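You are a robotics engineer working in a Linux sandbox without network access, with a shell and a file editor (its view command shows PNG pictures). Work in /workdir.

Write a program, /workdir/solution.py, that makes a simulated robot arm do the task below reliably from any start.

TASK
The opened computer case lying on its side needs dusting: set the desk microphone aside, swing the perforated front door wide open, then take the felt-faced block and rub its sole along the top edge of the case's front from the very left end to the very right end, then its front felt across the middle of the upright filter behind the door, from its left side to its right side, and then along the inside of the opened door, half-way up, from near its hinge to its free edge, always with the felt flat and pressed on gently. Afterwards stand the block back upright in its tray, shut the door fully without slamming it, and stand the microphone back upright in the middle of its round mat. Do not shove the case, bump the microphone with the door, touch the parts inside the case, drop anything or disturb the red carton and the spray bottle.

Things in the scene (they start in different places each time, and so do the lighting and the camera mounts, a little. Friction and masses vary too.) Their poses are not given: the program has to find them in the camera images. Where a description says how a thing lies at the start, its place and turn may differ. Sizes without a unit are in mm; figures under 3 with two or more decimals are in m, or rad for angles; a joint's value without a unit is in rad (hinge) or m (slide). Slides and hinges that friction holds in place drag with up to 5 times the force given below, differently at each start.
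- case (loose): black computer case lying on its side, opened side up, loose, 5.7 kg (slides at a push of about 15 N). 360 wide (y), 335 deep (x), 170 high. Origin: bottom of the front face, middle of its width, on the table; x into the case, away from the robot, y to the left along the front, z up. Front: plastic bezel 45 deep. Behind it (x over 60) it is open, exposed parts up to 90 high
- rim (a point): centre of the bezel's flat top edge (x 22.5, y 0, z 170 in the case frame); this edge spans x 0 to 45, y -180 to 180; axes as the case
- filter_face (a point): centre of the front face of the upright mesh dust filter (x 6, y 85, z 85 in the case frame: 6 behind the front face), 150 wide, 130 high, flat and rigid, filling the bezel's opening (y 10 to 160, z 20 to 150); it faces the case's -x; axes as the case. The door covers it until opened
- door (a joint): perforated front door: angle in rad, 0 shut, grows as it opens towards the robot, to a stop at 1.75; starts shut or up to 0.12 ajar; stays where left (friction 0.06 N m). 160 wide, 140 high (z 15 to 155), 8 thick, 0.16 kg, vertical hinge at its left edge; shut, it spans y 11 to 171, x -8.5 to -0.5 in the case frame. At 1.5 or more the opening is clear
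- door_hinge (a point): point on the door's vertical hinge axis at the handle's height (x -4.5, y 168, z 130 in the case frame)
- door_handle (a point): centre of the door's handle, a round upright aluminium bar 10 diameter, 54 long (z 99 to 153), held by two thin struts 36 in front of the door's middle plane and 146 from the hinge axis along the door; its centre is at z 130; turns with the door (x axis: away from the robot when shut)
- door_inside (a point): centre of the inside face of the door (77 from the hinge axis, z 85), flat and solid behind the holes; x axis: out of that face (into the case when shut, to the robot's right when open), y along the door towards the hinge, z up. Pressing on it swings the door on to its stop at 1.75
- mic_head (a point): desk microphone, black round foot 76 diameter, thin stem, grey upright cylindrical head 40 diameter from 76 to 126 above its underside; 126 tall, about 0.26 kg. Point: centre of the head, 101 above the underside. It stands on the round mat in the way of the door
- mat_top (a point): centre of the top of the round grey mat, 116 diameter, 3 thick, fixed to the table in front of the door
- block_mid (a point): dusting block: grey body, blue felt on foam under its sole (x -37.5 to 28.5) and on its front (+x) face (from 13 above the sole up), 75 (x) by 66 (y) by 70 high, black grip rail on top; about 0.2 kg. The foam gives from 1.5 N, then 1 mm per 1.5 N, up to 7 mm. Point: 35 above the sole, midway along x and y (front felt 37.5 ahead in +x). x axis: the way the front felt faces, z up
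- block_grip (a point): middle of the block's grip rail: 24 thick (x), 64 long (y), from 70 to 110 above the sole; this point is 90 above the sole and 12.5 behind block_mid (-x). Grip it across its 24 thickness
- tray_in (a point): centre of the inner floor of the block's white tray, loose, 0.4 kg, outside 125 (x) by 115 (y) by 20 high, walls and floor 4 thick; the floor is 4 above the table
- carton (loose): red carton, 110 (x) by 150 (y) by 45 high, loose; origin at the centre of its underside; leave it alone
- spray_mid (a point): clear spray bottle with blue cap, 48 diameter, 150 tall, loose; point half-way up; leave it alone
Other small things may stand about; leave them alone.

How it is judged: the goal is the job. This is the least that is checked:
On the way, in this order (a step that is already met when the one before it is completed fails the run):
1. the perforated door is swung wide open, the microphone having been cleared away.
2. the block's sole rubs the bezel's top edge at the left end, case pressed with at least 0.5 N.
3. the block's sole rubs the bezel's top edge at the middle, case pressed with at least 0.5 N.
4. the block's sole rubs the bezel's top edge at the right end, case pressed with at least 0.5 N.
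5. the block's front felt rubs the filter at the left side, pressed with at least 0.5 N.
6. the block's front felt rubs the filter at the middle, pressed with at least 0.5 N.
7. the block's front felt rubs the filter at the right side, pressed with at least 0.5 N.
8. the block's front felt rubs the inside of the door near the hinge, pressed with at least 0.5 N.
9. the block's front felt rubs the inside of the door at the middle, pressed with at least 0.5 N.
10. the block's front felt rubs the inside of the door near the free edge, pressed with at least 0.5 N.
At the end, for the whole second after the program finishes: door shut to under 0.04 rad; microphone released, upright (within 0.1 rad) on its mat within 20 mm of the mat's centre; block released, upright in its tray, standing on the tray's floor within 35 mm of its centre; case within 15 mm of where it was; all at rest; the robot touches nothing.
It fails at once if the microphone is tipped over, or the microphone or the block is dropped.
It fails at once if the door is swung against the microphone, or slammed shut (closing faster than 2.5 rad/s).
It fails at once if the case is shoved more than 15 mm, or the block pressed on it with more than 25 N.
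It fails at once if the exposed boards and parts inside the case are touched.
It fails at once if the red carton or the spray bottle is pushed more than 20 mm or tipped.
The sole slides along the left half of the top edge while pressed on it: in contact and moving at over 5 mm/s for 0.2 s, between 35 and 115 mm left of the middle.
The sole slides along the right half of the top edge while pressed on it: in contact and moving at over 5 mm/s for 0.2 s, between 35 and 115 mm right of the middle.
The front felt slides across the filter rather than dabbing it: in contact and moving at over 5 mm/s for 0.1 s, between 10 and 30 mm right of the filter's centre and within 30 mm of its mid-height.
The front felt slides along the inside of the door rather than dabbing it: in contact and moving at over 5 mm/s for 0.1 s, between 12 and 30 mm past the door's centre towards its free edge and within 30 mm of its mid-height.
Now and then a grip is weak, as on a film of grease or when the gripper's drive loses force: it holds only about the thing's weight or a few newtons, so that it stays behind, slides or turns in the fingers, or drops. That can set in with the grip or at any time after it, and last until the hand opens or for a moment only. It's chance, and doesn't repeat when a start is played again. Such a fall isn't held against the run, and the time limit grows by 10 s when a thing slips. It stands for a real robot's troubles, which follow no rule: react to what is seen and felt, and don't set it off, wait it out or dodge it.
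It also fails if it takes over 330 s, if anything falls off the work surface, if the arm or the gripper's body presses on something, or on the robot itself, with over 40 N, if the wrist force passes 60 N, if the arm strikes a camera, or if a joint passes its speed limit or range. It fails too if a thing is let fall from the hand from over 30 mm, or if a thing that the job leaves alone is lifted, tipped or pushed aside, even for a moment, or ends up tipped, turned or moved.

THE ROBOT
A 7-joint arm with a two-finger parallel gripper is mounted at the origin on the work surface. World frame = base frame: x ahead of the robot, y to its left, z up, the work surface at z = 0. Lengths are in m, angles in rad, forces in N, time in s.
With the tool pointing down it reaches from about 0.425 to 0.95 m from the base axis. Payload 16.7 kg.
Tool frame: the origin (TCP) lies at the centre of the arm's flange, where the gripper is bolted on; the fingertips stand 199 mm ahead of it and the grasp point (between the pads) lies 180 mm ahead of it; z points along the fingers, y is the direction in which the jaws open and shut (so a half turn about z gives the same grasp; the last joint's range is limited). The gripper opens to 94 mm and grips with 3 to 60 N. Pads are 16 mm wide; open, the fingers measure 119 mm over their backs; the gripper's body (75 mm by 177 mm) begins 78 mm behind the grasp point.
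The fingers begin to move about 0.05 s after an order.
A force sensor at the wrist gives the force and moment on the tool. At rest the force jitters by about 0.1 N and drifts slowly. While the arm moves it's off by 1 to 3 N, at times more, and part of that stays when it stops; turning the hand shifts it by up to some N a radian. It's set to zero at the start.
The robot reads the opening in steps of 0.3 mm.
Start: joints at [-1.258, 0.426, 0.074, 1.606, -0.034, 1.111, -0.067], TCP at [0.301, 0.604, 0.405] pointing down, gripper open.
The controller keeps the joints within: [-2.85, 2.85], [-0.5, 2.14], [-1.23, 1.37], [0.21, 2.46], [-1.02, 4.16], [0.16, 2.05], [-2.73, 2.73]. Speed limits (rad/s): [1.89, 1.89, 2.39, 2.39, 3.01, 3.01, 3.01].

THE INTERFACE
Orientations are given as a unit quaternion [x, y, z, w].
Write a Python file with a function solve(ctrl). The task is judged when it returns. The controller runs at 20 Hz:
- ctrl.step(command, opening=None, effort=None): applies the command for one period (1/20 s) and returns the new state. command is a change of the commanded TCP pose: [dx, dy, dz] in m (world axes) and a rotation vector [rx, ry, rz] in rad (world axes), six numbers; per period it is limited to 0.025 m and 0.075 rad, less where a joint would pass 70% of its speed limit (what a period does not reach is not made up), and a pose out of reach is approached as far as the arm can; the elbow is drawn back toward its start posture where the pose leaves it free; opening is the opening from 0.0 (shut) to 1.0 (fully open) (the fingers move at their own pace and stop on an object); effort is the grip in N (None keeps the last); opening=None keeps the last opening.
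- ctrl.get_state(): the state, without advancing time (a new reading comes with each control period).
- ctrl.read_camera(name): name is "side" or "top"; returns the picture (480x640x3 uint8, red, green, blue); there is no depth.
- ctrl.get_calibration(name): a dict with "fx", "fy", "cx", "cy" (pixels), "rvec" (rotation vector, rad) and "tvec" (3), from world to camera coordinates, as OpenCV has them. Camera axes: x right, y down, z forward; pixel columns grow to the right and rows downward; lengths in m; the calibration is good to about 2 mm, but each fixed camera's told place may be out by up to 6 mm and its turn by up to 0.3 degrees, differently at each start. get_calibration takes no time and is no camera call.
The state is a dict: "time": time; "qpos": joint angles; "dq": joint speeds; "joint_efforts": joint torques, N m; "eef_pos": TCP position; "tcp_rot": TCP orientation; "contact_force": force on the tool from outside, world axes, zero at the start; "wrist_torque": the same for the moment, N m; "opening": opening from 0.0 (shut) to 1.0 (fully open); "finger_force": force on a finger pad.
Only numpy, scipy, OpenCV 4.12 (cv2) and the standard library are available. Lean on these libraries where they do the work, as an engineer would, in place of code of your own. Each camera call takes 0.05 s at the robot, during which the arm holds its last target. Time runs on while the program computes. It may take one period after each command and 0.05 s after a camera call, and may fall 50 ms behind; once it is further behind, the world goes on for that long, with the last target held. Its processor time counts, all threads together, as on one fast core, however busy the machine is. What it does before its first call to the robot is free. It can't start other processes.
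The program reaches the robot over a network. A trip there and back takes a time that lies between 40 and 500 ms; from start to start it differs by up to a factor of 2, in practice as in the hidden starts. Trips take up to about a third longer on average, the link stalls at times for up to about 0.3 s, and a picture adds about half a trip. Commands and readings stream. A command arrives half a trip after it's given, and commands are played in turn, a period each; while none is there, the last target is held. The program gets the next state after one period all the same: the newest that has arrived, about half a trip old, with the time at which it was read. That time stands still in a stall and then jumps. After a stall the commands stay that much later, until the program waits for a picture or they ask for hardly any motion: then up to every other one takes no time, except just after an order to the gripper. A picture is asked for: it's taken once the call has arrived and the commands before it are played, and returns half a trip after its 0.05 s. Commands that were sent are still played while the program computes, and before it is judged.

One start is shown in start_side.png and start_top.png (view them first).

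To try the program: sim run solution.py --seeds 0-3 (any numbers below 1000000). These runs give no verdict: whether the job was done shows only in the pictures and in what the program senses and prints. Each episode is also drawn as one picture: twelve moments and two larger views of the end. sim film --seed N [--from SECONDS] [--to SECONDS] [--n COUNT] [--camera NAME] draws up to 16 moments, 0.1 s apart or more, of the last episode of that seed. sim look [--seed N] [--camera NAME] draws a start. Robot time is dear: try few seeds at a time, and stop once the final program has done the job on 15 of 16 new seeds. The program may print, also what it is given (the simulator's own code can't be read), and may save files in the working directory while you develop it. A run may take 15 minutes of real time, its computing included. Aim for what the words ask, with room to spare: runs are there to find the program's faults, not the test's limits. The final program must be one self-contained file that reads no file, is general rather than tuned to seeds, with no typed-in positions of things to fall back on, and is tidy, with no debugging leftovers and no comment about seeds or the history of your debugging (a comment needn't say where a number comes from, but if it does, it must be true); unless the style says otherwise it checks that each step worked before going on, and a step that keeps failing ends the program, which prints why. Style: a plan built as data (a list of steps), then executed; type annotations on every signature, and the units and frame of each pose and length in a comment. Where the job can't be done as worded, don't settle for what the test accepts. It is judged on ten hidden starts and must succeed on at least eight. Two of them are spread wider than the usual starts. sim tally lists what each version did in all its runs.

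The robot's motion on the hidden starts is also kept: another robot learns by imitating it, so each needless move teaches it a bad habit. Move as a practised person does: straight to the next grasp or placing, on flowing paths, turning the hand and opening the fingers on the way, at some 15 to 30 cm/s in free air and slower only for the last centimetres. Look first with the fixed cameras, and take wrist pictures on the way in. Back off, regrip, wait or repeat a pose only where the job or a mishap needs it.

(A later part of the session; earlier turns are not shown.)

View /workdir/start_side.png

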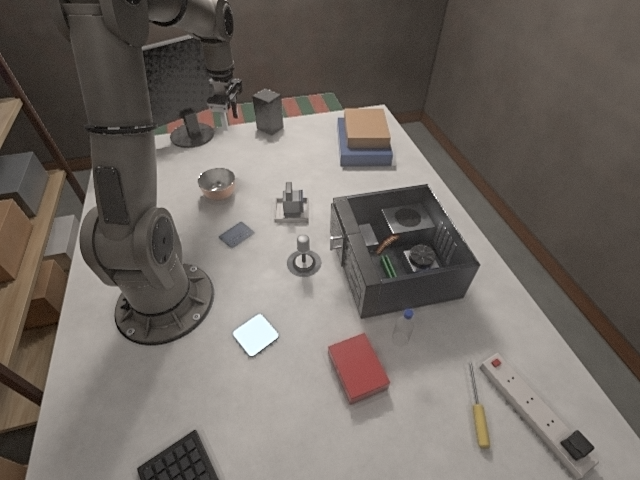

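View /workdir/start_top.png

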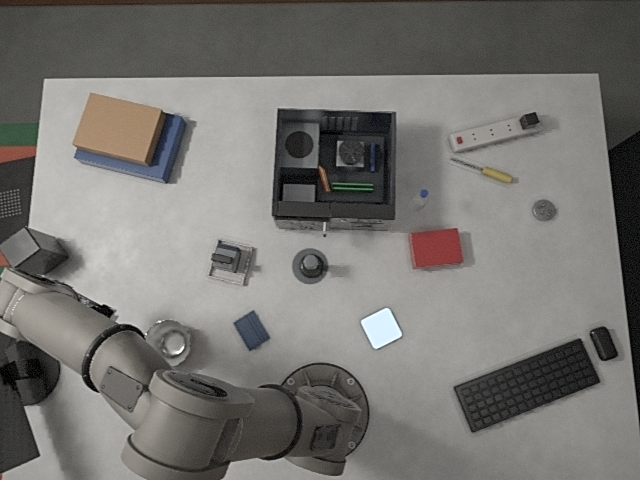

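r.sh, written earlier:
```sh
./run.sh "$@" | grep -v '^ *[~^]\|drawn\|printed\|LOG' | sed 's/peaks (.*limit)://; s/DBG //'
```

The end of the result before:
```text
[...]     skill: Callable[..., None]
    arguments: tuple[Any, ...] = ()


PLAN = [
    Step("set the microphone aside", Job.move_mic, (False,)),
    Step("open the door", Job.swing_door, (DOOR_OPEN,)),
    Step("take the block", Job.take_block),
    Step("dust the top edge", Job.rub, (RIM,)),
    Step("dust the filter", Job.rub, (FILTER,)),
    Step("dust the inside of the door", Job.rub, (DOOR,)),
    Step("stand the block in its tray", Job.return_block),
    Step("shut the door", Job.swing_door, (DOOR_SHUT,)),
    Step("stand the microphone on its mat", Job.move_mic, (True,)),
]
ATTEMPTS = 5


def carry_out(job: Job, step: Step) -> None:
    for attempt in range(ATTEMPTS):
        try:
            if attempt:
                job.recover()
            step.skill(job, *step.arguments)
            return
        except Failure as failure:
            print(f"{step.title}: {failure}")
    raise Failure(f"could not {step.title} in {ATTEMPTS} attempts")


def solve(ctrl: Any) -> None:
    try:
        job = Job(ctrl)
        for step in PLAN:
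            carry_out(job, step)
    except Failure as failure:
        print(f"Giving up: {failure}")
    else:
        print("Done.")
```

```bash
cd /workdir && grep -n -i 'DBG\|seed\|todo\|debug' solution.py; awk 'length>104{print FILENAME": "FNR": "length}' solution.py; python3 - <<'E'
import ast,re
src=open('solution.py').read();t=ast.parse(src)
for n in ast.walk(t):
    if isinstance(n,ast.FunctionDef):
        if n.returns is None: print('noret',n.name)
        a=n.args
        for x in a.args+a.kwonlyargs+([a.vararg] if a.vararg else []):
            if x.annotation is None and x.arg!='self': print('noann',n.name,x.arg)
names=set()
for n in ast.walk(t):
    if isinstance(n,(ast.FunctionDef,ast.ClassDef)): names.add(n.name)
    if isinstance(n,ast.Name) and isinstance(n.ctx,ast.Store): names.add(n.id)
    if isinstance(n,ast.alias): names.add(n.asname or n.name)
    if isinstance(n,ast.Attribute) and isinstance(n.ctx,ast.Store): names.add(n.attr)
for k in names:
    if len(re.findall(r'\b'+re.escape(k)+r'\b',src))<2: print('once',k)
E
md5sum solution.py; sim run solution.py --seeds 100-103
```

```text
solution.py: 970: 105
once solve
once __getitem__
once __setitem__
once annotations
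2d6f404415b068757d13676348232770  solution.py
seed 100: ran (58.58 s, 0.96 s of it while the program computed)
  peaks (forces smoothed over 0.04 s; joint_speed as a share of its limit): {'wrist_N': 22.74, 'joint_speed': 0.41}
  printed:
    Done.
seed 101: ran (71.5 s, 1.23 s of it while the program computed)
  peaks (forces smoothed over 0.04 s; joint_speed as a share of its limit): {'wrist_N': 17.79, 'joint_speed': 0.41}
  printed:
    dust the top edge: the grip on the block has gone weak
    dust the top edge: the grip on the block has gone weak
    Done.
seed 102: ran (61.87 s, 0.98 s of it while the program computed)
  peaks (forces smoothed over 0.04 s; joint_speed as a share of its limit): {'wrist_N': 14.18, 'joint_speed': 0.42}
  printed:
    Done.
seed 103: ran (57.07 s, 0.94 s of it while the program computed)
  peaks (forces smoothed over 0.04 s; joint_speed as a share of its limit): {'wrist_N': 23.12, 'joint_speed': 0.52}
  printed:
    dust the top edge: the grip on the block has gone weak
    Done.
seed 100 drawn, picture: /workdir/pics/film_67_100.png
seed 101 drawn, picture: /workdir/pics/film_67_101.png
seed 102 drawn, picture: /workdir/pics/film_67_102.png
seed 103 drawn, picture: /workdir/pics/film_67_103.png
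4 run
```

View /workdir/pics/film_67_101.png

View /workdir/pics/film_67_100.png

View /workdir/pics/film_67_103.png

View /workdir/pics/film_67_102.png

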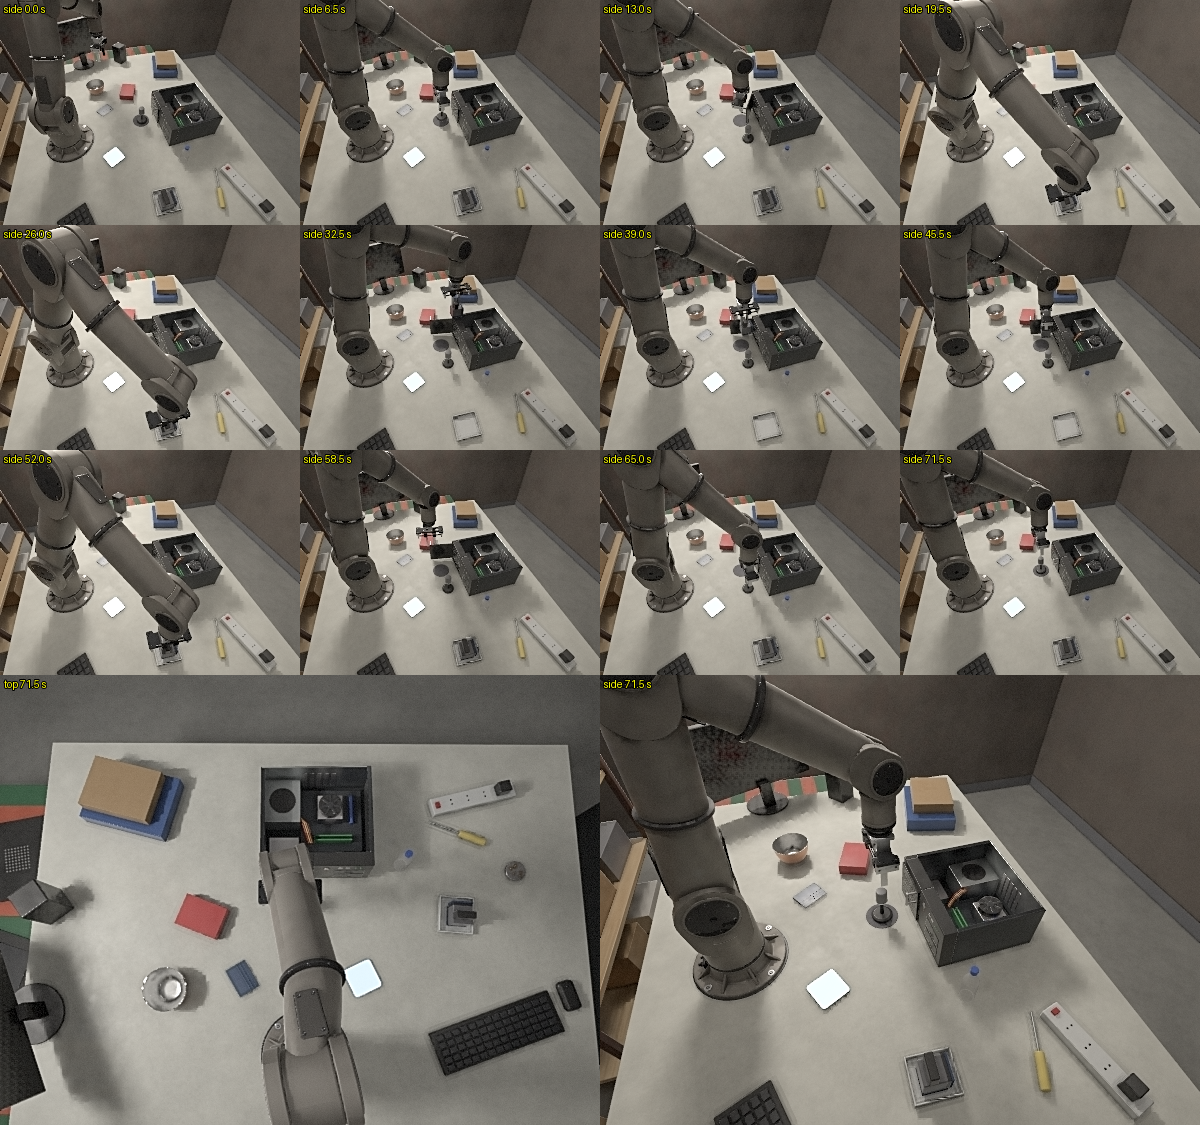

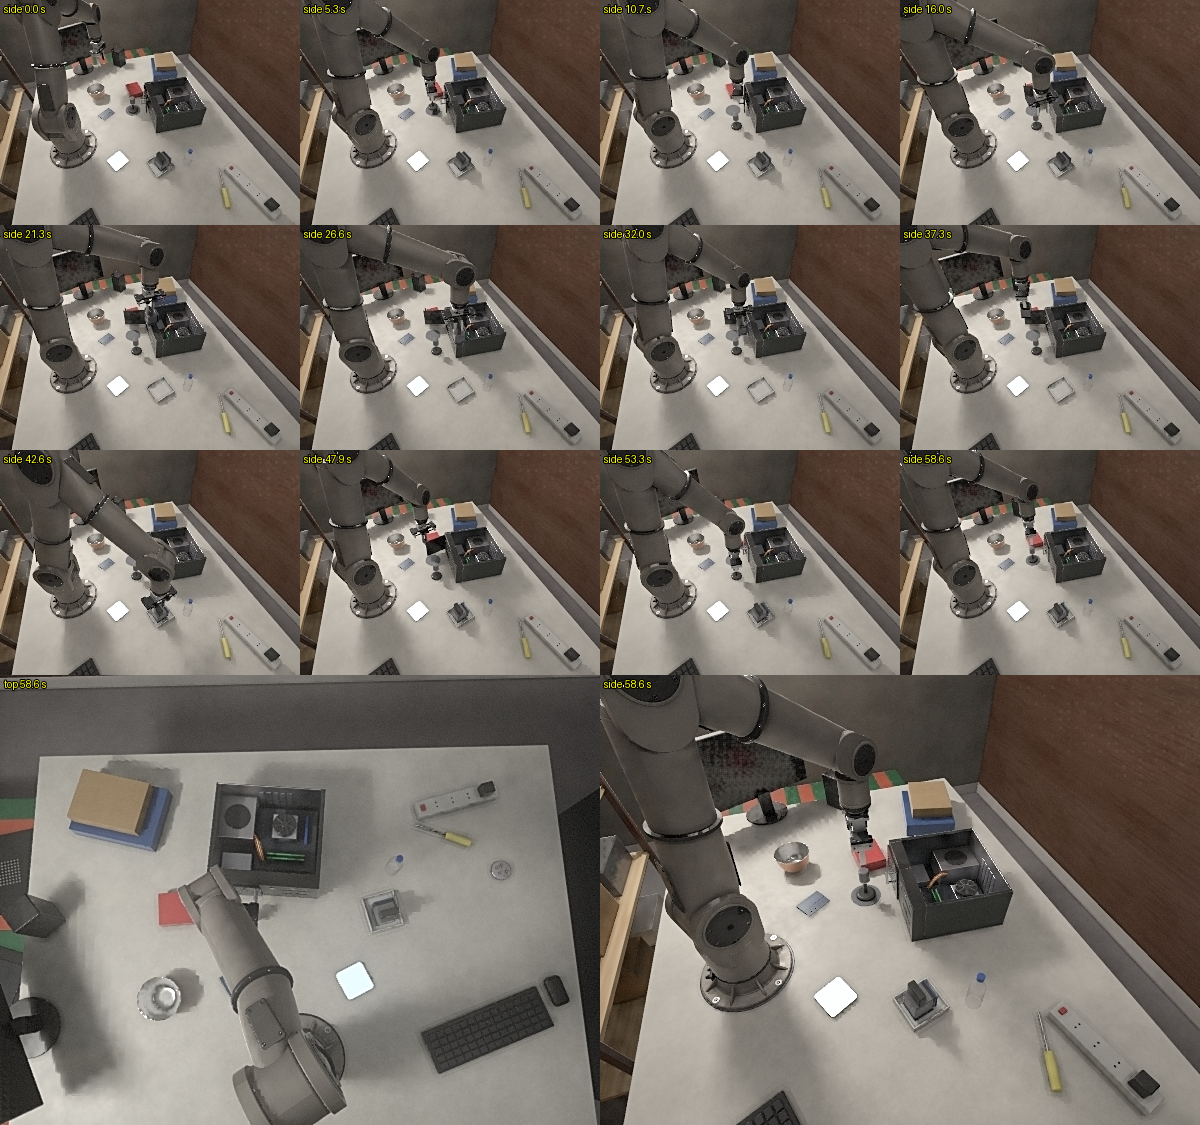

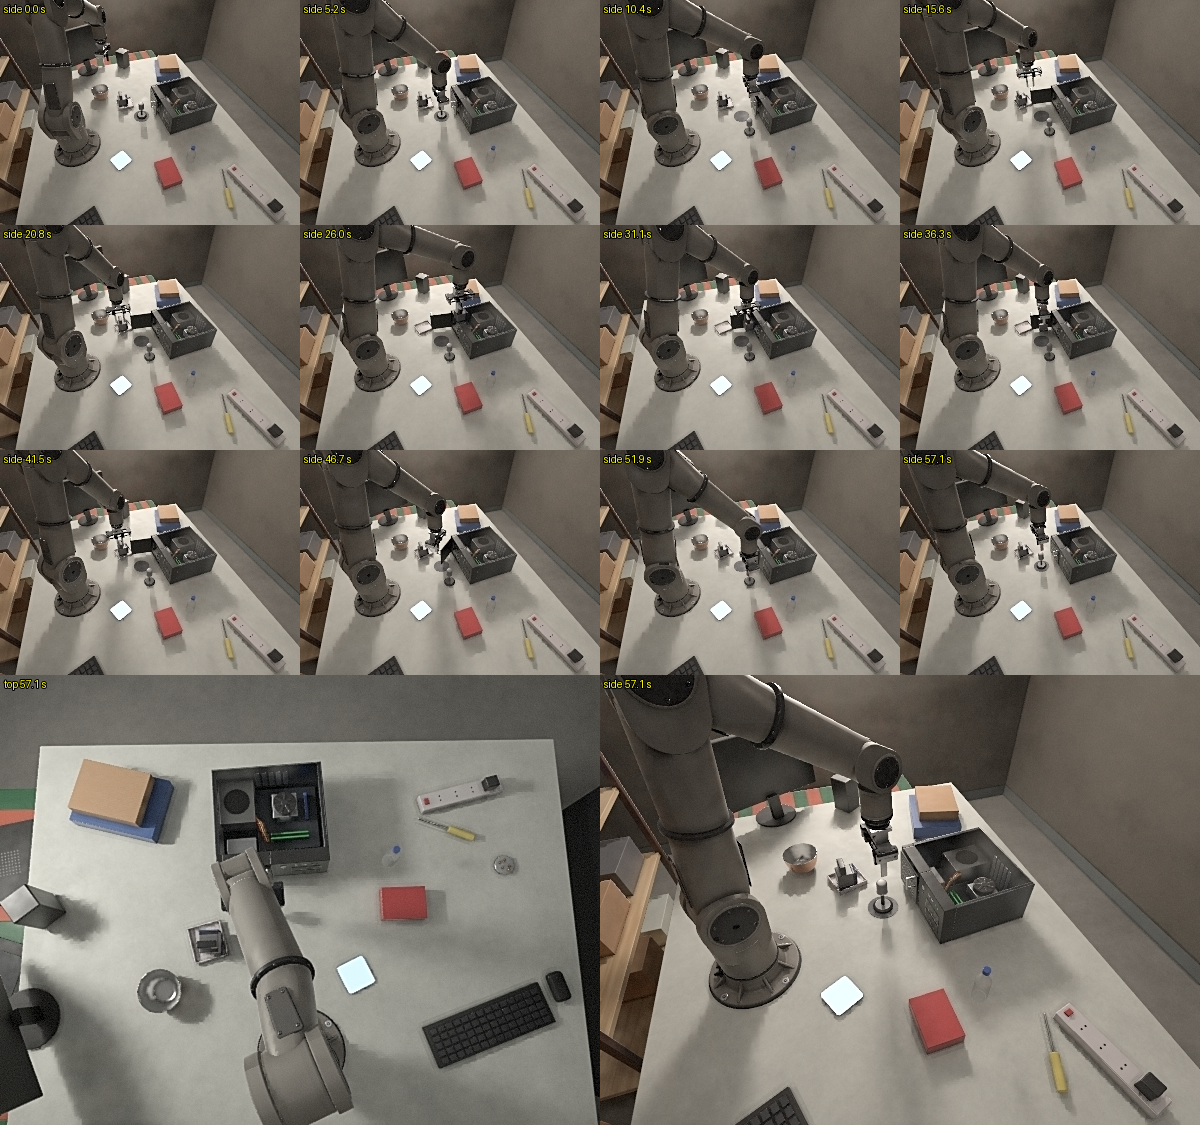

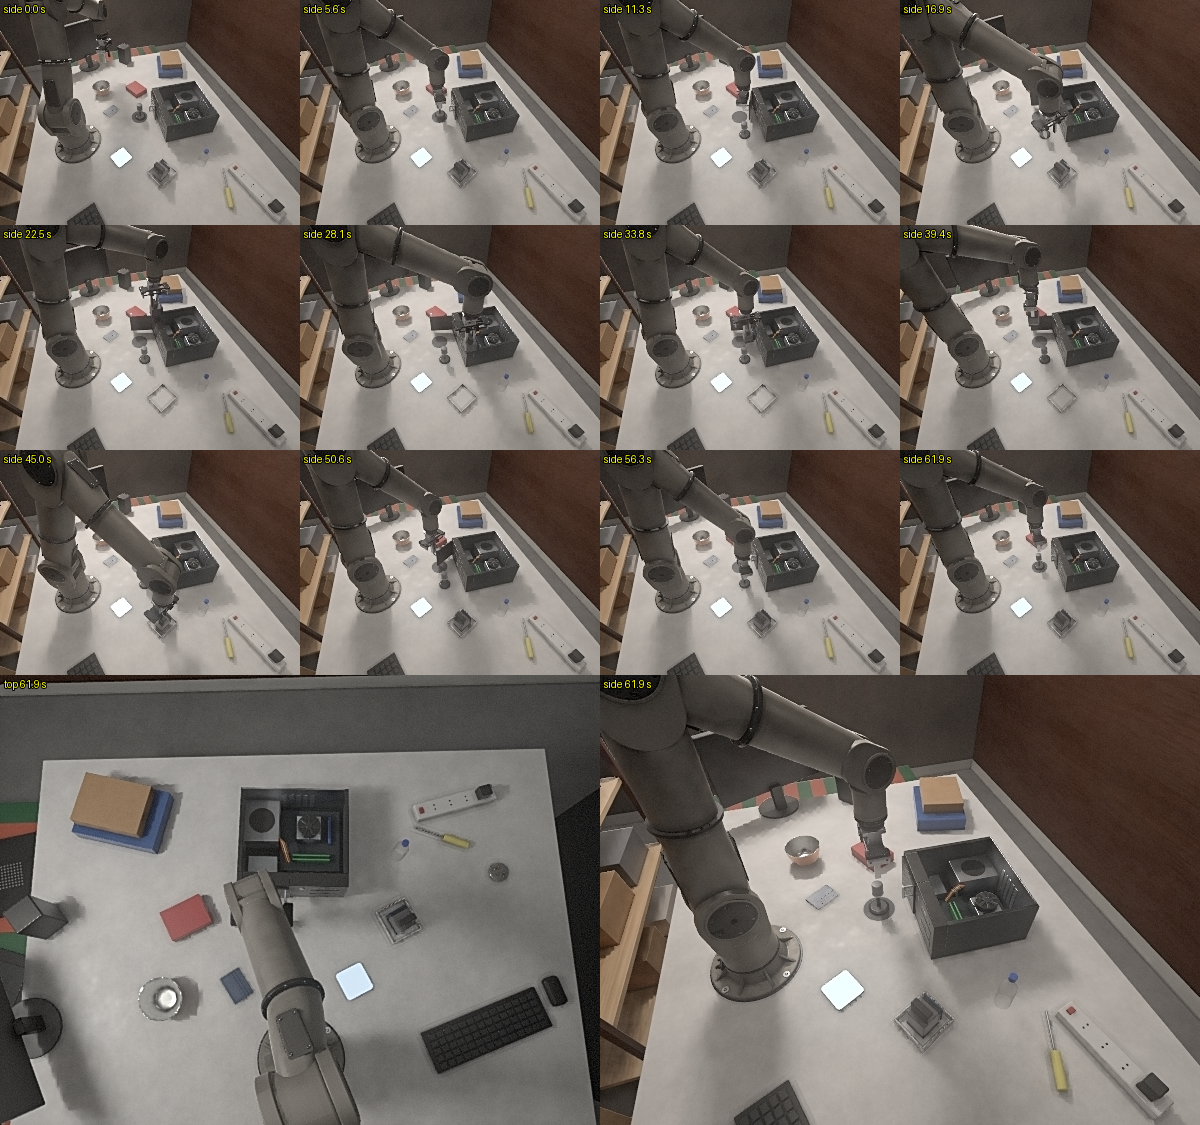

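```bash
cd /workdir && cat r.sh; cat sh.py; cat ver.py; ls; bash r.sh 100,103 a_vision.py b_motion.py ver.py 2>&1 | tail -90
```

```text
./run.sh "$@" | grep -v '^ *[~^]\|drawn\|printed\|LOG' | sed 's/peaks (.*limit)://; s/DBG //'
import pickle,numpy as np,sys
from pl import *
from scipy.spatial.transform import Rotation as R
D=pickle.load(open(f'logs/s{sys.argv[1]}.pkl','rb'));L=D['L']
g=lambda k:np.array([l[3][k] for l in L])
t=g('time');m=(t>=float(sys.argv[2]))&(t<=float(sys.argv[3]))
r=R.from_quat(g('tcp_rot')); p=g('eef_pos')+r.apply([0,0,.18]); T=g('wrist_torque')
c=np.cumsum([l[0] for l in L],0)[:,:3]+p[0]
Fm=np.c_[-T[:,1],T[:,0]]/.18
plot(t[m],[('pos',p[m]),('err mm',(c-p)[m]*1e3,(-3,3)),('F',g('contact_force')[m],(-12,12)),('F from moment, Tz*10',np.c_[Fm,T[:,2]*10][m],(-10,10)),('gap mm, finger N',np.c_[g('opening')*94,g('finger_force')][m]),('speed',np.linalg.norm(np.diff(c,axis=0,prepend=c[:1]),axis=1)[m]*20)],H=250)
print([(round(a,1),b[:12]) for a,b in D['M']])

# test harness: afterwards step aside and survey again
_jobs=[];_co2=carry_out;_sv=solve
def carry_out(job,step): _jobs.append(job); _co2(job,step)
def solve(ctrl):
    _sv(ctrl); j=_jobs[0]; j.go(j.lookout)
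    S=[]
    for ims in ([i[2] for i in ctrl.I[:2]],[ctrl.read_camera(n) for n in CAMERAS]):
        s=Scene(j.scene.told); s.survey([Picture(i) for i in ims]); S.append(s)
    a,b=S
    print('END case shift',((b['case']-a['case'])*1e3).round(1),'door %.3f'%b.door_angle,'mic',((b['mic']-b['mat'])[:2]*1e3).round(1),'block',(local(b['tray'],b['block'][:2])*1e3).round(1))
S.pkl
a_vision.py
an.py
av.py
b_motion.py
cb.py
data
dev.py
ed.py
ev.py
ex1.pkl
ex1.py
f.py
g.txt
grab.py
inj.py
kin.py
lk.py
logger.py
logs
m.png
mk.sh
mot.py
out.txt
ov.py
p.png
p1.png
p2.png
p3.png
per.py
pics
pl.py
q.py
r.sh
run.sh
sh.py
side4.png
solution.py
start_side.png
start_top.png
tb.py
tf.py
tm.py
top4.png
tp.py
v.py
ver.py
z1.png
z2.png
seed 100: ran (64.4 s, 3.12 s of it while the program computed)
   {'wrist_N': 13.62, 'joint_speed': 0.41}
    7.7 mic slide 0.1
    13.1 hinge [ 0.1 -0.3]
    13.7 stop drag 1.9 contact 0.6
    26.9 rub rail 0.0 91.5 depth 1.4 -> 1.5 (max 1.6) force 2.5..5.4 drag 1.0 max 1.0
    32.0 rub rail 0.0 91.5 depth 1.7 -> 1.3 (max 1.7) force 3.3..4.1 drag 0.6 max 0.9
    36.3 rub rail 0.0 91.5 depth 1.7 -> 1.6 (max 1.7) force 2.6..3.9 drag 0.5 max 0.8
    49.9 hinge [0.7 0.7]
    50.8 stop drag 1.2 contact 0.3
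    56.5 mic slide 0.2
    58.3 mic seen [ 1. -1.]
    58.3 Done.
    63.1 END case shift [-0.3  0.2 -2.3] door -0.003 mic [0.7 0.1] block [-1.  -0.1]
seed 103: ran (44.05 s, 2.38 s of it while the program computed)
   {'wrist_N': 14.33, 'joint_speed': 0.35}
    5.8 set the microphone aside: the mic slipped out of the fingers
    8.4 look mic [0.461 0.146 0.   ]
    10.9 set the microphone aside: the mic slipped out of the fingers
    12.7 look mic [0.461 0.155 0.   ]
    17.1 mic slide 0.2
    22.6 hinge [ 0.4 -1. ]
    23.7 stop drag 2.4 contact 1.2
    27.0 dust the top edge: the grip on the block has gone weak
    29.8 dust the top edge: the grip on the block has gone weak
    32.6 dust the top edge: the grip on the block has gone weak
    35.4 dust the top edge: the grip on the block has gone weak
    38.4 dust the top edge: the grip on the block has gone weak
    38.4 Giving up: could not dust the top edge in 5 attempts
    Traceback (most recent call last):
      File "/workdir/dev.py", line 1196, in solve
        try: _solve(c)
      File "/workdir/dev.py", line 1175, in solve
        s=Scene(j.scene.told); s.survey([Picture(i) for i in ims]); S.append(s)
      File "/workdir/dev.py", line 414, in survey
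        self.find_door(views, np.arange(0, 0.2, 0.01))
      File "/workdir/dev.py", line 431, in find_door
        door = accepted("door", search(views, MODELS["door"], self["door"], 0, MM, yaw - angles,
      File "/workdir/dev.py", line 270, in accepted
        raise Failure(f"the cameras do not show the {name}")
    program.Failure: the cameras do not show the door
2 run
```

```bash
cd /workdir && cat ev.py; python3 ev.py 103; python3 sh.py 103 23 39; python3 - <<'E'
import pickle,numpy as np
D=pickle.load(open('logs/s103.pkl','rb'));L=D['L']
for l in L:
    s=l[3]
    if 25.5<s['time']<31: print('%.2f op %s eff %s gap %.1f ff %.1f z %.4f Fz %.1f'%(s['time'],np.round(l[1],2),l[2],s['opening']*94,s['finger_force'],s['eef_pos'][2]-.18,s['contact_force'][2]), np.round(s['wrist_torque'],2))
E
```

View /workdir/p.png

```text
import pickle,numpy as np,sys
from scipy.spatial.transform import Rotation as R
for s in sys.argv[1:]:
    D=pickle.load(open(f'logs/s{s}.pkl','rb'));L=D['L']
    g=lambda k:np.array([l[3][k] for l in L])
    t=g('time');ff=g('finger_force');gap=g('opening')*94;ef=np.array([l[2] or 0 for l in L]);op=np.array([l[1] if l[1] is not None else 1 for l in L])
    from scipy import ndimage
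    lab,n=ndimage.label(op==0); out=[]
    for k in range(1,n+1):
        i=np.nonzero(lab==k)[0]; j=i[ff[i]>0]
        if not len(j): out.append(f'{t[i[0]]:.1f} none');continue
        j=np.arange(j[0]+2,i[-1])
        if not len(j): continue
        w=j[ff[j]<.85*ef[j]]
        if len(w) or np.ptp(gap[j])>1.5: out.append(f'grip {t[j[0]]:.1f}-{t[j[-1]]:.1f} eff {ef[j[0]]} gap {gap[j].min():.1f}..{gap[j].max():.1f}'+(f' weak {t[w[0]]:.1f}-{t[w[-1]]:.1f} n={len(w)} ff {ff[w].min():.1f} med {np.median(ff[w]):.1f}' if len(w) else ''))
    print(s,out)
103 ['grip 5.0-6.0 eff 12.0 gap 8.5..39.9 weak 5.1-6.0 n=16 ff 9.3 med 9.3', 'grip 10.2-11.0 eff 12.0 gap 12.1..39.9 weak 10.8-11.0 n=5 ff 0.1 med 0.2', 'grip 14.3-17.0 eff 12.0 gap 39.9..42.2 weak 14.3-14.3 n=1 ff 0.5 med 0.5', 'grip 26.4-28.4 eff 55.0 gap 26.8..28.1 weak 26.4-26.4 n=1 ff 10.7 med 10.7']
[(5.8, 'set the micr'), (8.4, 'DBG look mic'), (10.9, 'set the micr'), (12.7, 'DBG look mic'), (17.1, 'DBG mic slid'), (22.6, 'DBG hinge [ '), (23.7, 'DBG stop dra'), (27.0, 'dust the top'), (29.8, 'dust the top'), (32.6, 'dust the top'), (35.4, 'dust the top'), (38.4, 'dust the top'), (38.4, 'Giving up: c')]
25.51 op 0.53 eff 12.0 gap 50.0 ff 0.0 z 0.1350 Fz -1.6 [-0.09  0.08 -0.  ]
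25.56 op 0.53 eff 12.0 gap 50.0 ff 0.0 z 0.1259 Fz -0.8 [-0.09  0.08 -0.  ]
25.61 op 0.53 eff 12.0 gap 50.0 ff 0.0 z 0.1182 Fz -1.9 [-0.09  0.09  0.  ]
25.66 op 0.53 eff 12.0 gap 50.0 ff 0.0 z 0.1119 Fz -2.6 [-0.1   0.08 -0.01]
25.71 op 0.53 eff 12.0 gap 50.0 ff 0.0 z 0.1070 Fz -2.5 [-0.1   0.08 -0.01]
25.76 op 0.53 eff 12.0 gap 50.0 ff 0.0 z 0.1034 Fz -1.8 [-0.07  0.08 -0.01]
25.81 op 0.53 eff 12.0 gap 50.0 ff 0.0 z 0.1007 Fz -0.7 [-0.08  0.08  0.  ]
25.85 op 0.53 eff 12.0 gap 50.0 ff 0.0 z 0.0990 Fz -0.3 [-0.06  0.05 -0.01]
25.91 op 0.53 eff 12.0 gap 50.0 ff 0.0 z 0.0972 Fz -0.7 [-0.07  0.07  0.  ]
25.96 op 0.0 eff 55.0 gap 50.0 ff 0.0 z 0.0962 Fz -1.3 [-0.07  0.08 -0.  ]
26.01 op 0.0 eff 55.0 gap 50.0 ff 0.0 z 0.0956 Fz -0.5 [-0.07  0.07 -0.  ]
26.05 op 0.0 eff 55.0 gap 50.0 ff 0.0 z 0.0953 Fz -0.9 [-0.06  0.06 -0.  ]
26.11 op 0.0 eff 55.0 gap 49.7 ff 0.0 z 0.0955 Fz -0.1 [-0.06  0.08  0.  ]
26.16 op 0.0 eff 55.0 gap 47.4 ff 0.0 z 0.0957 Fz 0.2 [-0.07  0.08  0.  ]
26.21 op 0.0 eff 55.0 gap 43.8 ff 0.0 z 0.0958 Fz 0.1 [-0.06  0.07  0.  ]
26.26 op 0.0 eff 55.0 gap 39.9 ff 0.0 z 0.0959 Fz 0.0 [-0.06  0.08  0.  ]
26.31 op 0.0 eff 55.0 gap 36.0 ff 0.3 z 0.0960 Fz 0.0 [-0.08  0.23  0.02]
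26.36 op 0.0 eff 55.0 gap 32.0 ff 0.3 z 0.0960 Fz -0.0 [-0.08  0.2   0.01]
26.41 op 0.0 eff 55.0 gap 28.1 ff 10.7 z 0.0960 Fz -0.9 [ 0.05  0.04 -0.01]
26.46 op 0.0 eff 55.0 gap 26.8 ff 47.1 z 0.0960 Fz -1.0 [-0.1   0.05 -0.01]
26.51 op 0.0 eff 55.0 gap 26.8 ff 47.1 z 0.0960 Fz -0.8 [-0.09  0.07 -0.02]
26.56 op 0.0 eff 55.0 gap 27.1 ff 47.1 z 0.0959 Fz -0.8 [-0.08  0.07 -0.01]
26.61 op 0.0 eff 55.0 gap 27.1 ff 47.1 z 0.0960 Fz -0.8 [-0.09  0.08 -0.01]
26.66 op 0.0 eff 55.0 gap 27.1 ff 47.1 z 0.0959 Fz -0.5 [-0.09  0.09 -0.01]
26.71 op 0.0 eff 55.0 gap 26.8 ff 47.1 z 0.0959 Fz 0.1 [-0.1   0.07 -0.01]
26.76 op 0.0 eff 55.0 gap 26.8 ff 47.1 z 0.0959 Fz 0.1 [-0.1   0.05 -0.01]
26.81 op 0.0 eff 55.0 gap 26.8 ff 47.1 z 0.0958 Fz -1.1 [-0.02 -0.08 -0.01]
26.86 op 0.0 eff 55.0 gap 27.1 ff 47.1 z 0.0965 Fz -3.2 [-0.05  0.05 -0.01]
26.91 op 0.0 eff 55.0 gap 27.1 ff 47.1 z 0.0981 Fz -4.7 [-0.03  0.03 -0.01]
26.96 op 0.0 eff 55.0 gap 27.1 ff 47.1 z 0.1012 Fz -4.0 [-0.05  0.05 -0.01]
27.01 op 0.0 eff 55.0 gap 27.1 ff 47.1 z 0.1058 Fz -4.2 [-0.04  0.05 -0.01]
27.06 op 0.0 eff 55.0 gap 27.1 ff 47.1 z 0.1117 Fz -4.8 [-0.05  0.04 -0.01]
27.11 op 0.0 eff 55.0 gap 27.1 ff 47.1 z 0.1188 Fz 0.8 [-0.19  0.21 -0.01]
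27.16 op 0.0 eff 55.0 gap 27.1 ff 47.1 z 0.1244 Fz 1.5 [-0.15  0.16 -0.  ]
27.21 op 0.0 eff 55.0 gap 27.1 ff 47.1 z 0.1280 Fz 1.7 [-0.15  0.16 -0.  ]
27.26 op 0.0 eff 55.0 gap 27.1 ff 47.1 z 0.1295 Fz 1.2 [-0.15  0.16 -0.  ]
27.31 op 0.0 eff 55.0 gap 27.1 ff 47.1 z 0.1291 Fz -0.4 [-0.1   0.1  -0.01]
27.36 op 0.0 eff 55.0 gap 27.1 ff 47.1 z 0.1279 Fz -0.9 [-0.11  0.11 -0.01]
27.41 op 0.0 eff 55.0 gap 27.1 ff 47.1 z 0.1263 Fz -2.8 [-0.05  0.05 -0.01]
27.46 op 0.0 eff 55.0 gap 27.1 ff 47.1 z 0.1252 Fz 0.6 [-0.19  0.21  0.01]
27.51 op 0.0 eff 55.0 gap 27.1 ff 47.1 z 0.1228 Fz -2.2 [-0.05  0.05 -0.01]
27.56 op 0.0 eff 55.0 gap 27.1 ff 47.1 z 0.1204 Fz -2.9 [-0.07  0.08 -0.01]
27.61 op 0.0 eff 55.0 gap 27.1 ff 47.1 z 0.1186 Fz -1.8 [-0.12  0.13 -0.  ]
27.66 op 0.0 eff 55.0 gap 27.1 ff 47.1 z 0.1167 Fz -1.4 [-0.09  0.11 -0.  ]
27.71 op 0.0 eff 55.0 gap 27.1 ff 47.1 z 0.1146 Fz -2.8 [-0.08  0.08 -0.01]
27.76 op 0.0 eff 55.0 gap 27.1 ff 47.1 z 0.1125 Fz -2.6 [-0.09  0.08 -0.01]
27.81 op 0.0 eff 55.0 gap 27.1 ff 47.1 z 0.1106 Fz -2.0 [-0.09  0.09 -0.  ]
27.85 op 0.0 eff 55.0 gap 27.1 ff 47.1 z 0.1090 Fz -1.7 [-0.08  0.08 -0.  ]
27.91 op 0.0 eff 55.0 gap 27.1 ff 47.1 z 0.1066 Fz -2.3 [-0.09  0.08 -0.01]
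27.96 op 0.0 eff 55.0 gap 27.1 ff 47.1 z 0.1047 Fz -2.4 [-0.08  0.09 -0.  ]
28.01 op 0.0 eff 55.0 gap 27.1 ff 47.1 z 0.1029 Fz -2.0 [-0.1   0.11 -0.  ]
28.06 op 0.0 eff 55.0 gap 27.1 ff 47.1 z 0.1009 Fz -2.5 [-0.08  0.08 -0.  ]
28.11 op 0.0 eff 55.0 gap 27.1 ff 47.1 z 0.0989 Fz -2.1 [-0.08  0.08 -0.01]
28.16 op 0.0 eff 55.0 gap 27.1 ff 47.1 z 0.0971 Fz -2.5 [-0.07  0.07 -0.01]
28.21 op 0.0 eff 55.0 gap 27.1 ff 47.1 z 0.0958 Fz 0.1 [-0.16  0.15 -0.01]
28.26 op 0.0 eff 55.0 gap 27.1 ff 47.1 z 0.0949 Fz 1.9 [-0.23  0.24 -0.  ]
28.31 op 0.0 eff 55.0 gap 27.1 ff 47.1 z 0.0941 Fz 2.2 [-0.28  0.28 -0.01]
28.36 op 0.0 eff 55.0 gap 27.1 ff 47.1 z 0.0935 Fz 3.2 [-0.33  0.34 -0.  ]
28.41 op 0.0 eff 55.0 gap 27.1 ff 47.1 z 0.0930 Fz 3.1 [-0.32  0.32 -0.  ]
28.46 op 0.53 eff 55.0 gap 27.1 ff 47.1 z 0.0930 Fz 4.0 [-0.34  0.34  0.  ]
28.51 op 0.53 eff 55.0 gap 27.1 ff 47.1 z 0.0931 Fz 4.3 [-0.37  0.41 -0.  ]
28.56 op 0.53 eff 55.0 gap 27.1 ff 33.9 z 0.0932 Fz 4.0 [-0.25  0.01 -0.04]
28.61 op 0.53 eff 55.0 gap 29.4 ff 2.4 z 0.0933 Fz 3.9 [-0.19  0.16 -0.01]
28.65 op 0.53 eff 55.0 gap 32.0 ff 0.2 z 0.0933 Fz 0.4 [-0.07  0.1  -0.  ]
28.71 op 0.53 eff 55.0 gap 36.3 ff 0.2 z 0.0932 Fz 0.3 [-0.07  0.07 -0.01]
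28.76 op 0.53 eff 55.0 gap 40.2 ff 0.2 z 0.0932 Fz 0.5 [-0.07  0.07 -0.01]
28.81 op 0.53 eff 55.0 gap 44.1 ff 0.2 z 0.0932 Fz -0.4 [-0.06  0.05 -0.  ]
28.86 op 0.53 eff 55.0 gap 47.7 ff 0.0 z 0.0938 Fz -1.4 [-0.07  0.06 -0.  ]
28.91 op 0.0 eff 55.0 gap 49.4 ff 0.0 z 0.0950 Fz 0.5 [-0.09  0.11 -0.  ]
28.96 op 0.0 eff 55.0 gap 49.7 ff 0.0 z 0.0958 Fz 0.8 [-0.08  0.09 -0.  ]
29.01 op 0.0 eff 55.0 gap 49.7 ff 0.0 z 0.0959 Fz -0.0 [-0.06  0.07 -0.01]
29.05 op 0.0 eff 55.0 gap 48.1 ff 0.0 z 0.0958 Fz -0.3 [-0.07  0.08 -0.  ]
29.11 op 0.0 eff 55.0 gap 44.5 ff 0.0 z 0.0956 Fz -0.4 [-0.08  0.08 -0.  ]
29.16 op 0.0 eff 55.0 gap 40.6 ff 0.0 z 0.0956 Fz -0.2 [-0.07  0.07 -0.  ]
29.21 op 0.0 eff 55.0 gap 36.6 ff 0.0 z 0.0955 Fz -0.1 [-0.07  0.08  0.  ]
29.26 op 0.0 eff 55.0 gap 32.7 ff 0.0 z 0.0955 Fz -0.1 [-0.07  0.08 -0.  ]
29.31 op 0.0 eff 55.0 gap 28.8 ff 0.4 z 0.0955 Fz -0.1 [-0.09 -0.1   0.  ]
29.36 op 0.0 eff 55.0 gap 26.8 ff 47.6 z 0.0954 Fz -0.1 [-0.07  0.06 -0.01]
29.41 op 0.0 eff 55.0 gap 26.8 ff 47.6 z 0.0954 Fz -0.1 [-0.06  0.07 -0.02]
29.46 op 0.0 eff 55.0 gap 26.8 ff 47.5 z 0.0954 Fz 0.0 [-0.05  0.08 -0.02]
29.51 op 0.0 eff 55.0 gap 26.8 ff 47.5 z 0.0954 Fz 0.0 [-0.06  0.08 -0.01]
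29.55 op 0.0 eff 55.0 gap 26.8 ff 47.5 z 0.0954 Fz 0.1 [-0.05  0.08 -0.02]
29.61 op 0.0 eff 55.0 gap 26.8 ff 47.6 z 0.0962 Fz -3.4 [-0.06  0.06 -0.  ]
29.66 op 0.0 eff 55.0 gap 26.8 ff 47.6 z 0.0979 Fz -4.3 [-0.03  0.03 -0.01]
29.70 op 0.0 eff 55.0 gap 26.8 ff 47.6 z 0.1004 Fz -1.3 [-0.11  0.12 -0.  ]
29.76 op 0.0 eff 55.0 gap 26.8 ff 47.6 z 0.1056 Fz -2.5 [-0.05  0.05 -0.01]
29.81 op 0.0 eff 55.0 gap 26.8 ff 47.6 z 0.1116 Fz -3.3 [-0.04  0.05 -0.01]
29.86 op 0.0 eff 55.0 gap 26.8 ff 47.6 z 0.1187 Fz 1.6 [-0.2   0.21 -0.  ]
29.91 op 0.0 eff 55.0 gap 26.8 ff 47.6 z 0.1244 Fz 1.1 [-0.16  0.17 -0.  ]
29.96 op 0.0 eff 55.0 gap 26.8 ff 47.6 z 0.1280 Fz 1.4 [-0.14  0.17 -0.  ]
30.01 op 0.0 eff 55.0 gap 26.8 ff 47.6 z 0.1295 Fz 0.7 [-0.15  0.17  0.  ]
30.06 op 0.0 eff 55.0 gap 26.8 ff 47.6 z 0.1291 Fz -1.2 [-0.09  0.11 -0.  ]
30.11 op 0.0 eff 55.0 gap 26.8 ff 47.6 z 0.1279 Fz -1.2 [-0.11  0.12  0.  ]
30.16 op 0.0 eff 55.0 gap 26.8 ff 47.6 z 0.1263 Fz -3.2 [-0.06  0.06 -0.01]
30.21 op 0.0 eff 55.0 gap 26.8 ff 47.6 z 0.1252 Fz 0.1 [-0.19  0.21  0.  ]
30.26 op 0.0 eff 55.0 gap 26.8 ff 47.6 z 0.1229 Fz -5.8 [ 0.05 -0.07 -0.02]
30.31 op 0.0 eff 55.0 gap 26.8 ff 47.6 z 0.1208 Fz -1.2 [-0.09  0.09  0.  ]
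30.36 op 0.0 eff 55.0 gap 26.8 ff 47.6 z 0.1190 Fz -1.2 [-0.1  0.1 -0. ]
30.41 op 0.0 eff 55.0 gap 26.8 ff 47.6 z 0.1171 Fz -1.6 [-0.08  0.09 -0.01]
30.46 op 0.0 eff 55.0 gap 26.8 ff 47.6 z 0.1151 Fz -1.7 [-0.09  0.09 -0.  ]
30.51 op 0.0 eff 55.0 gap 26.8 ff 47.6 z 0.1132 Fz -1.4 [-0.09  0.08 -0.  ]
30.56 op 0.0 eff 55.0 gap 26.8 ff 47.6 z 0.1113 Fz -1.7 [-0.09  0.09 -0.01]
30.61 op 0.0 eff 55.0 gap 26.8 ff 47.6 z 0.1094 Fz -2.3 [-0.08  0.09 -0.01]
30.66 op 0.0 eff 55.0 gap 26.8 ff 47.6 z 0.1075 Fz -1.6 [-0.09  0.08 -0.  ]
30.70 op 0.0 eff 55.0 gap 26.8 ff 47.6 z 0.1060 Fz -2.0 [-0.09  0.1  -0.  ]
30.76 op 0.0 eff 55.0 gap 26.8 ff 47.6 z 0.1038 Fz -1.5 [-0.09  0.09 -0.01]
30.81 op 0.0 eff 55.0 gap 26.8 ff 47.6 z 0.1020 Fz -1.3 [-0.08  0.09 -0.01]
30.86 op 0.0 eff 55.0 gap 26.8 ff 47.6 z 0.1002 Fz -1.5 [-0.09  0.1  -0.  ]
30.91 op 0.0 eff 55.0 gap 26.8 ff 47.6 z 0.0984 Fz -2.0 [-0.08  0.08 -0.  ]
30.96 op 0.0 eff 55.0 gap 26.8 ff 47.6 z 0.0967 Fz -1.9 [-0.09  0.1  -0.  ]
```

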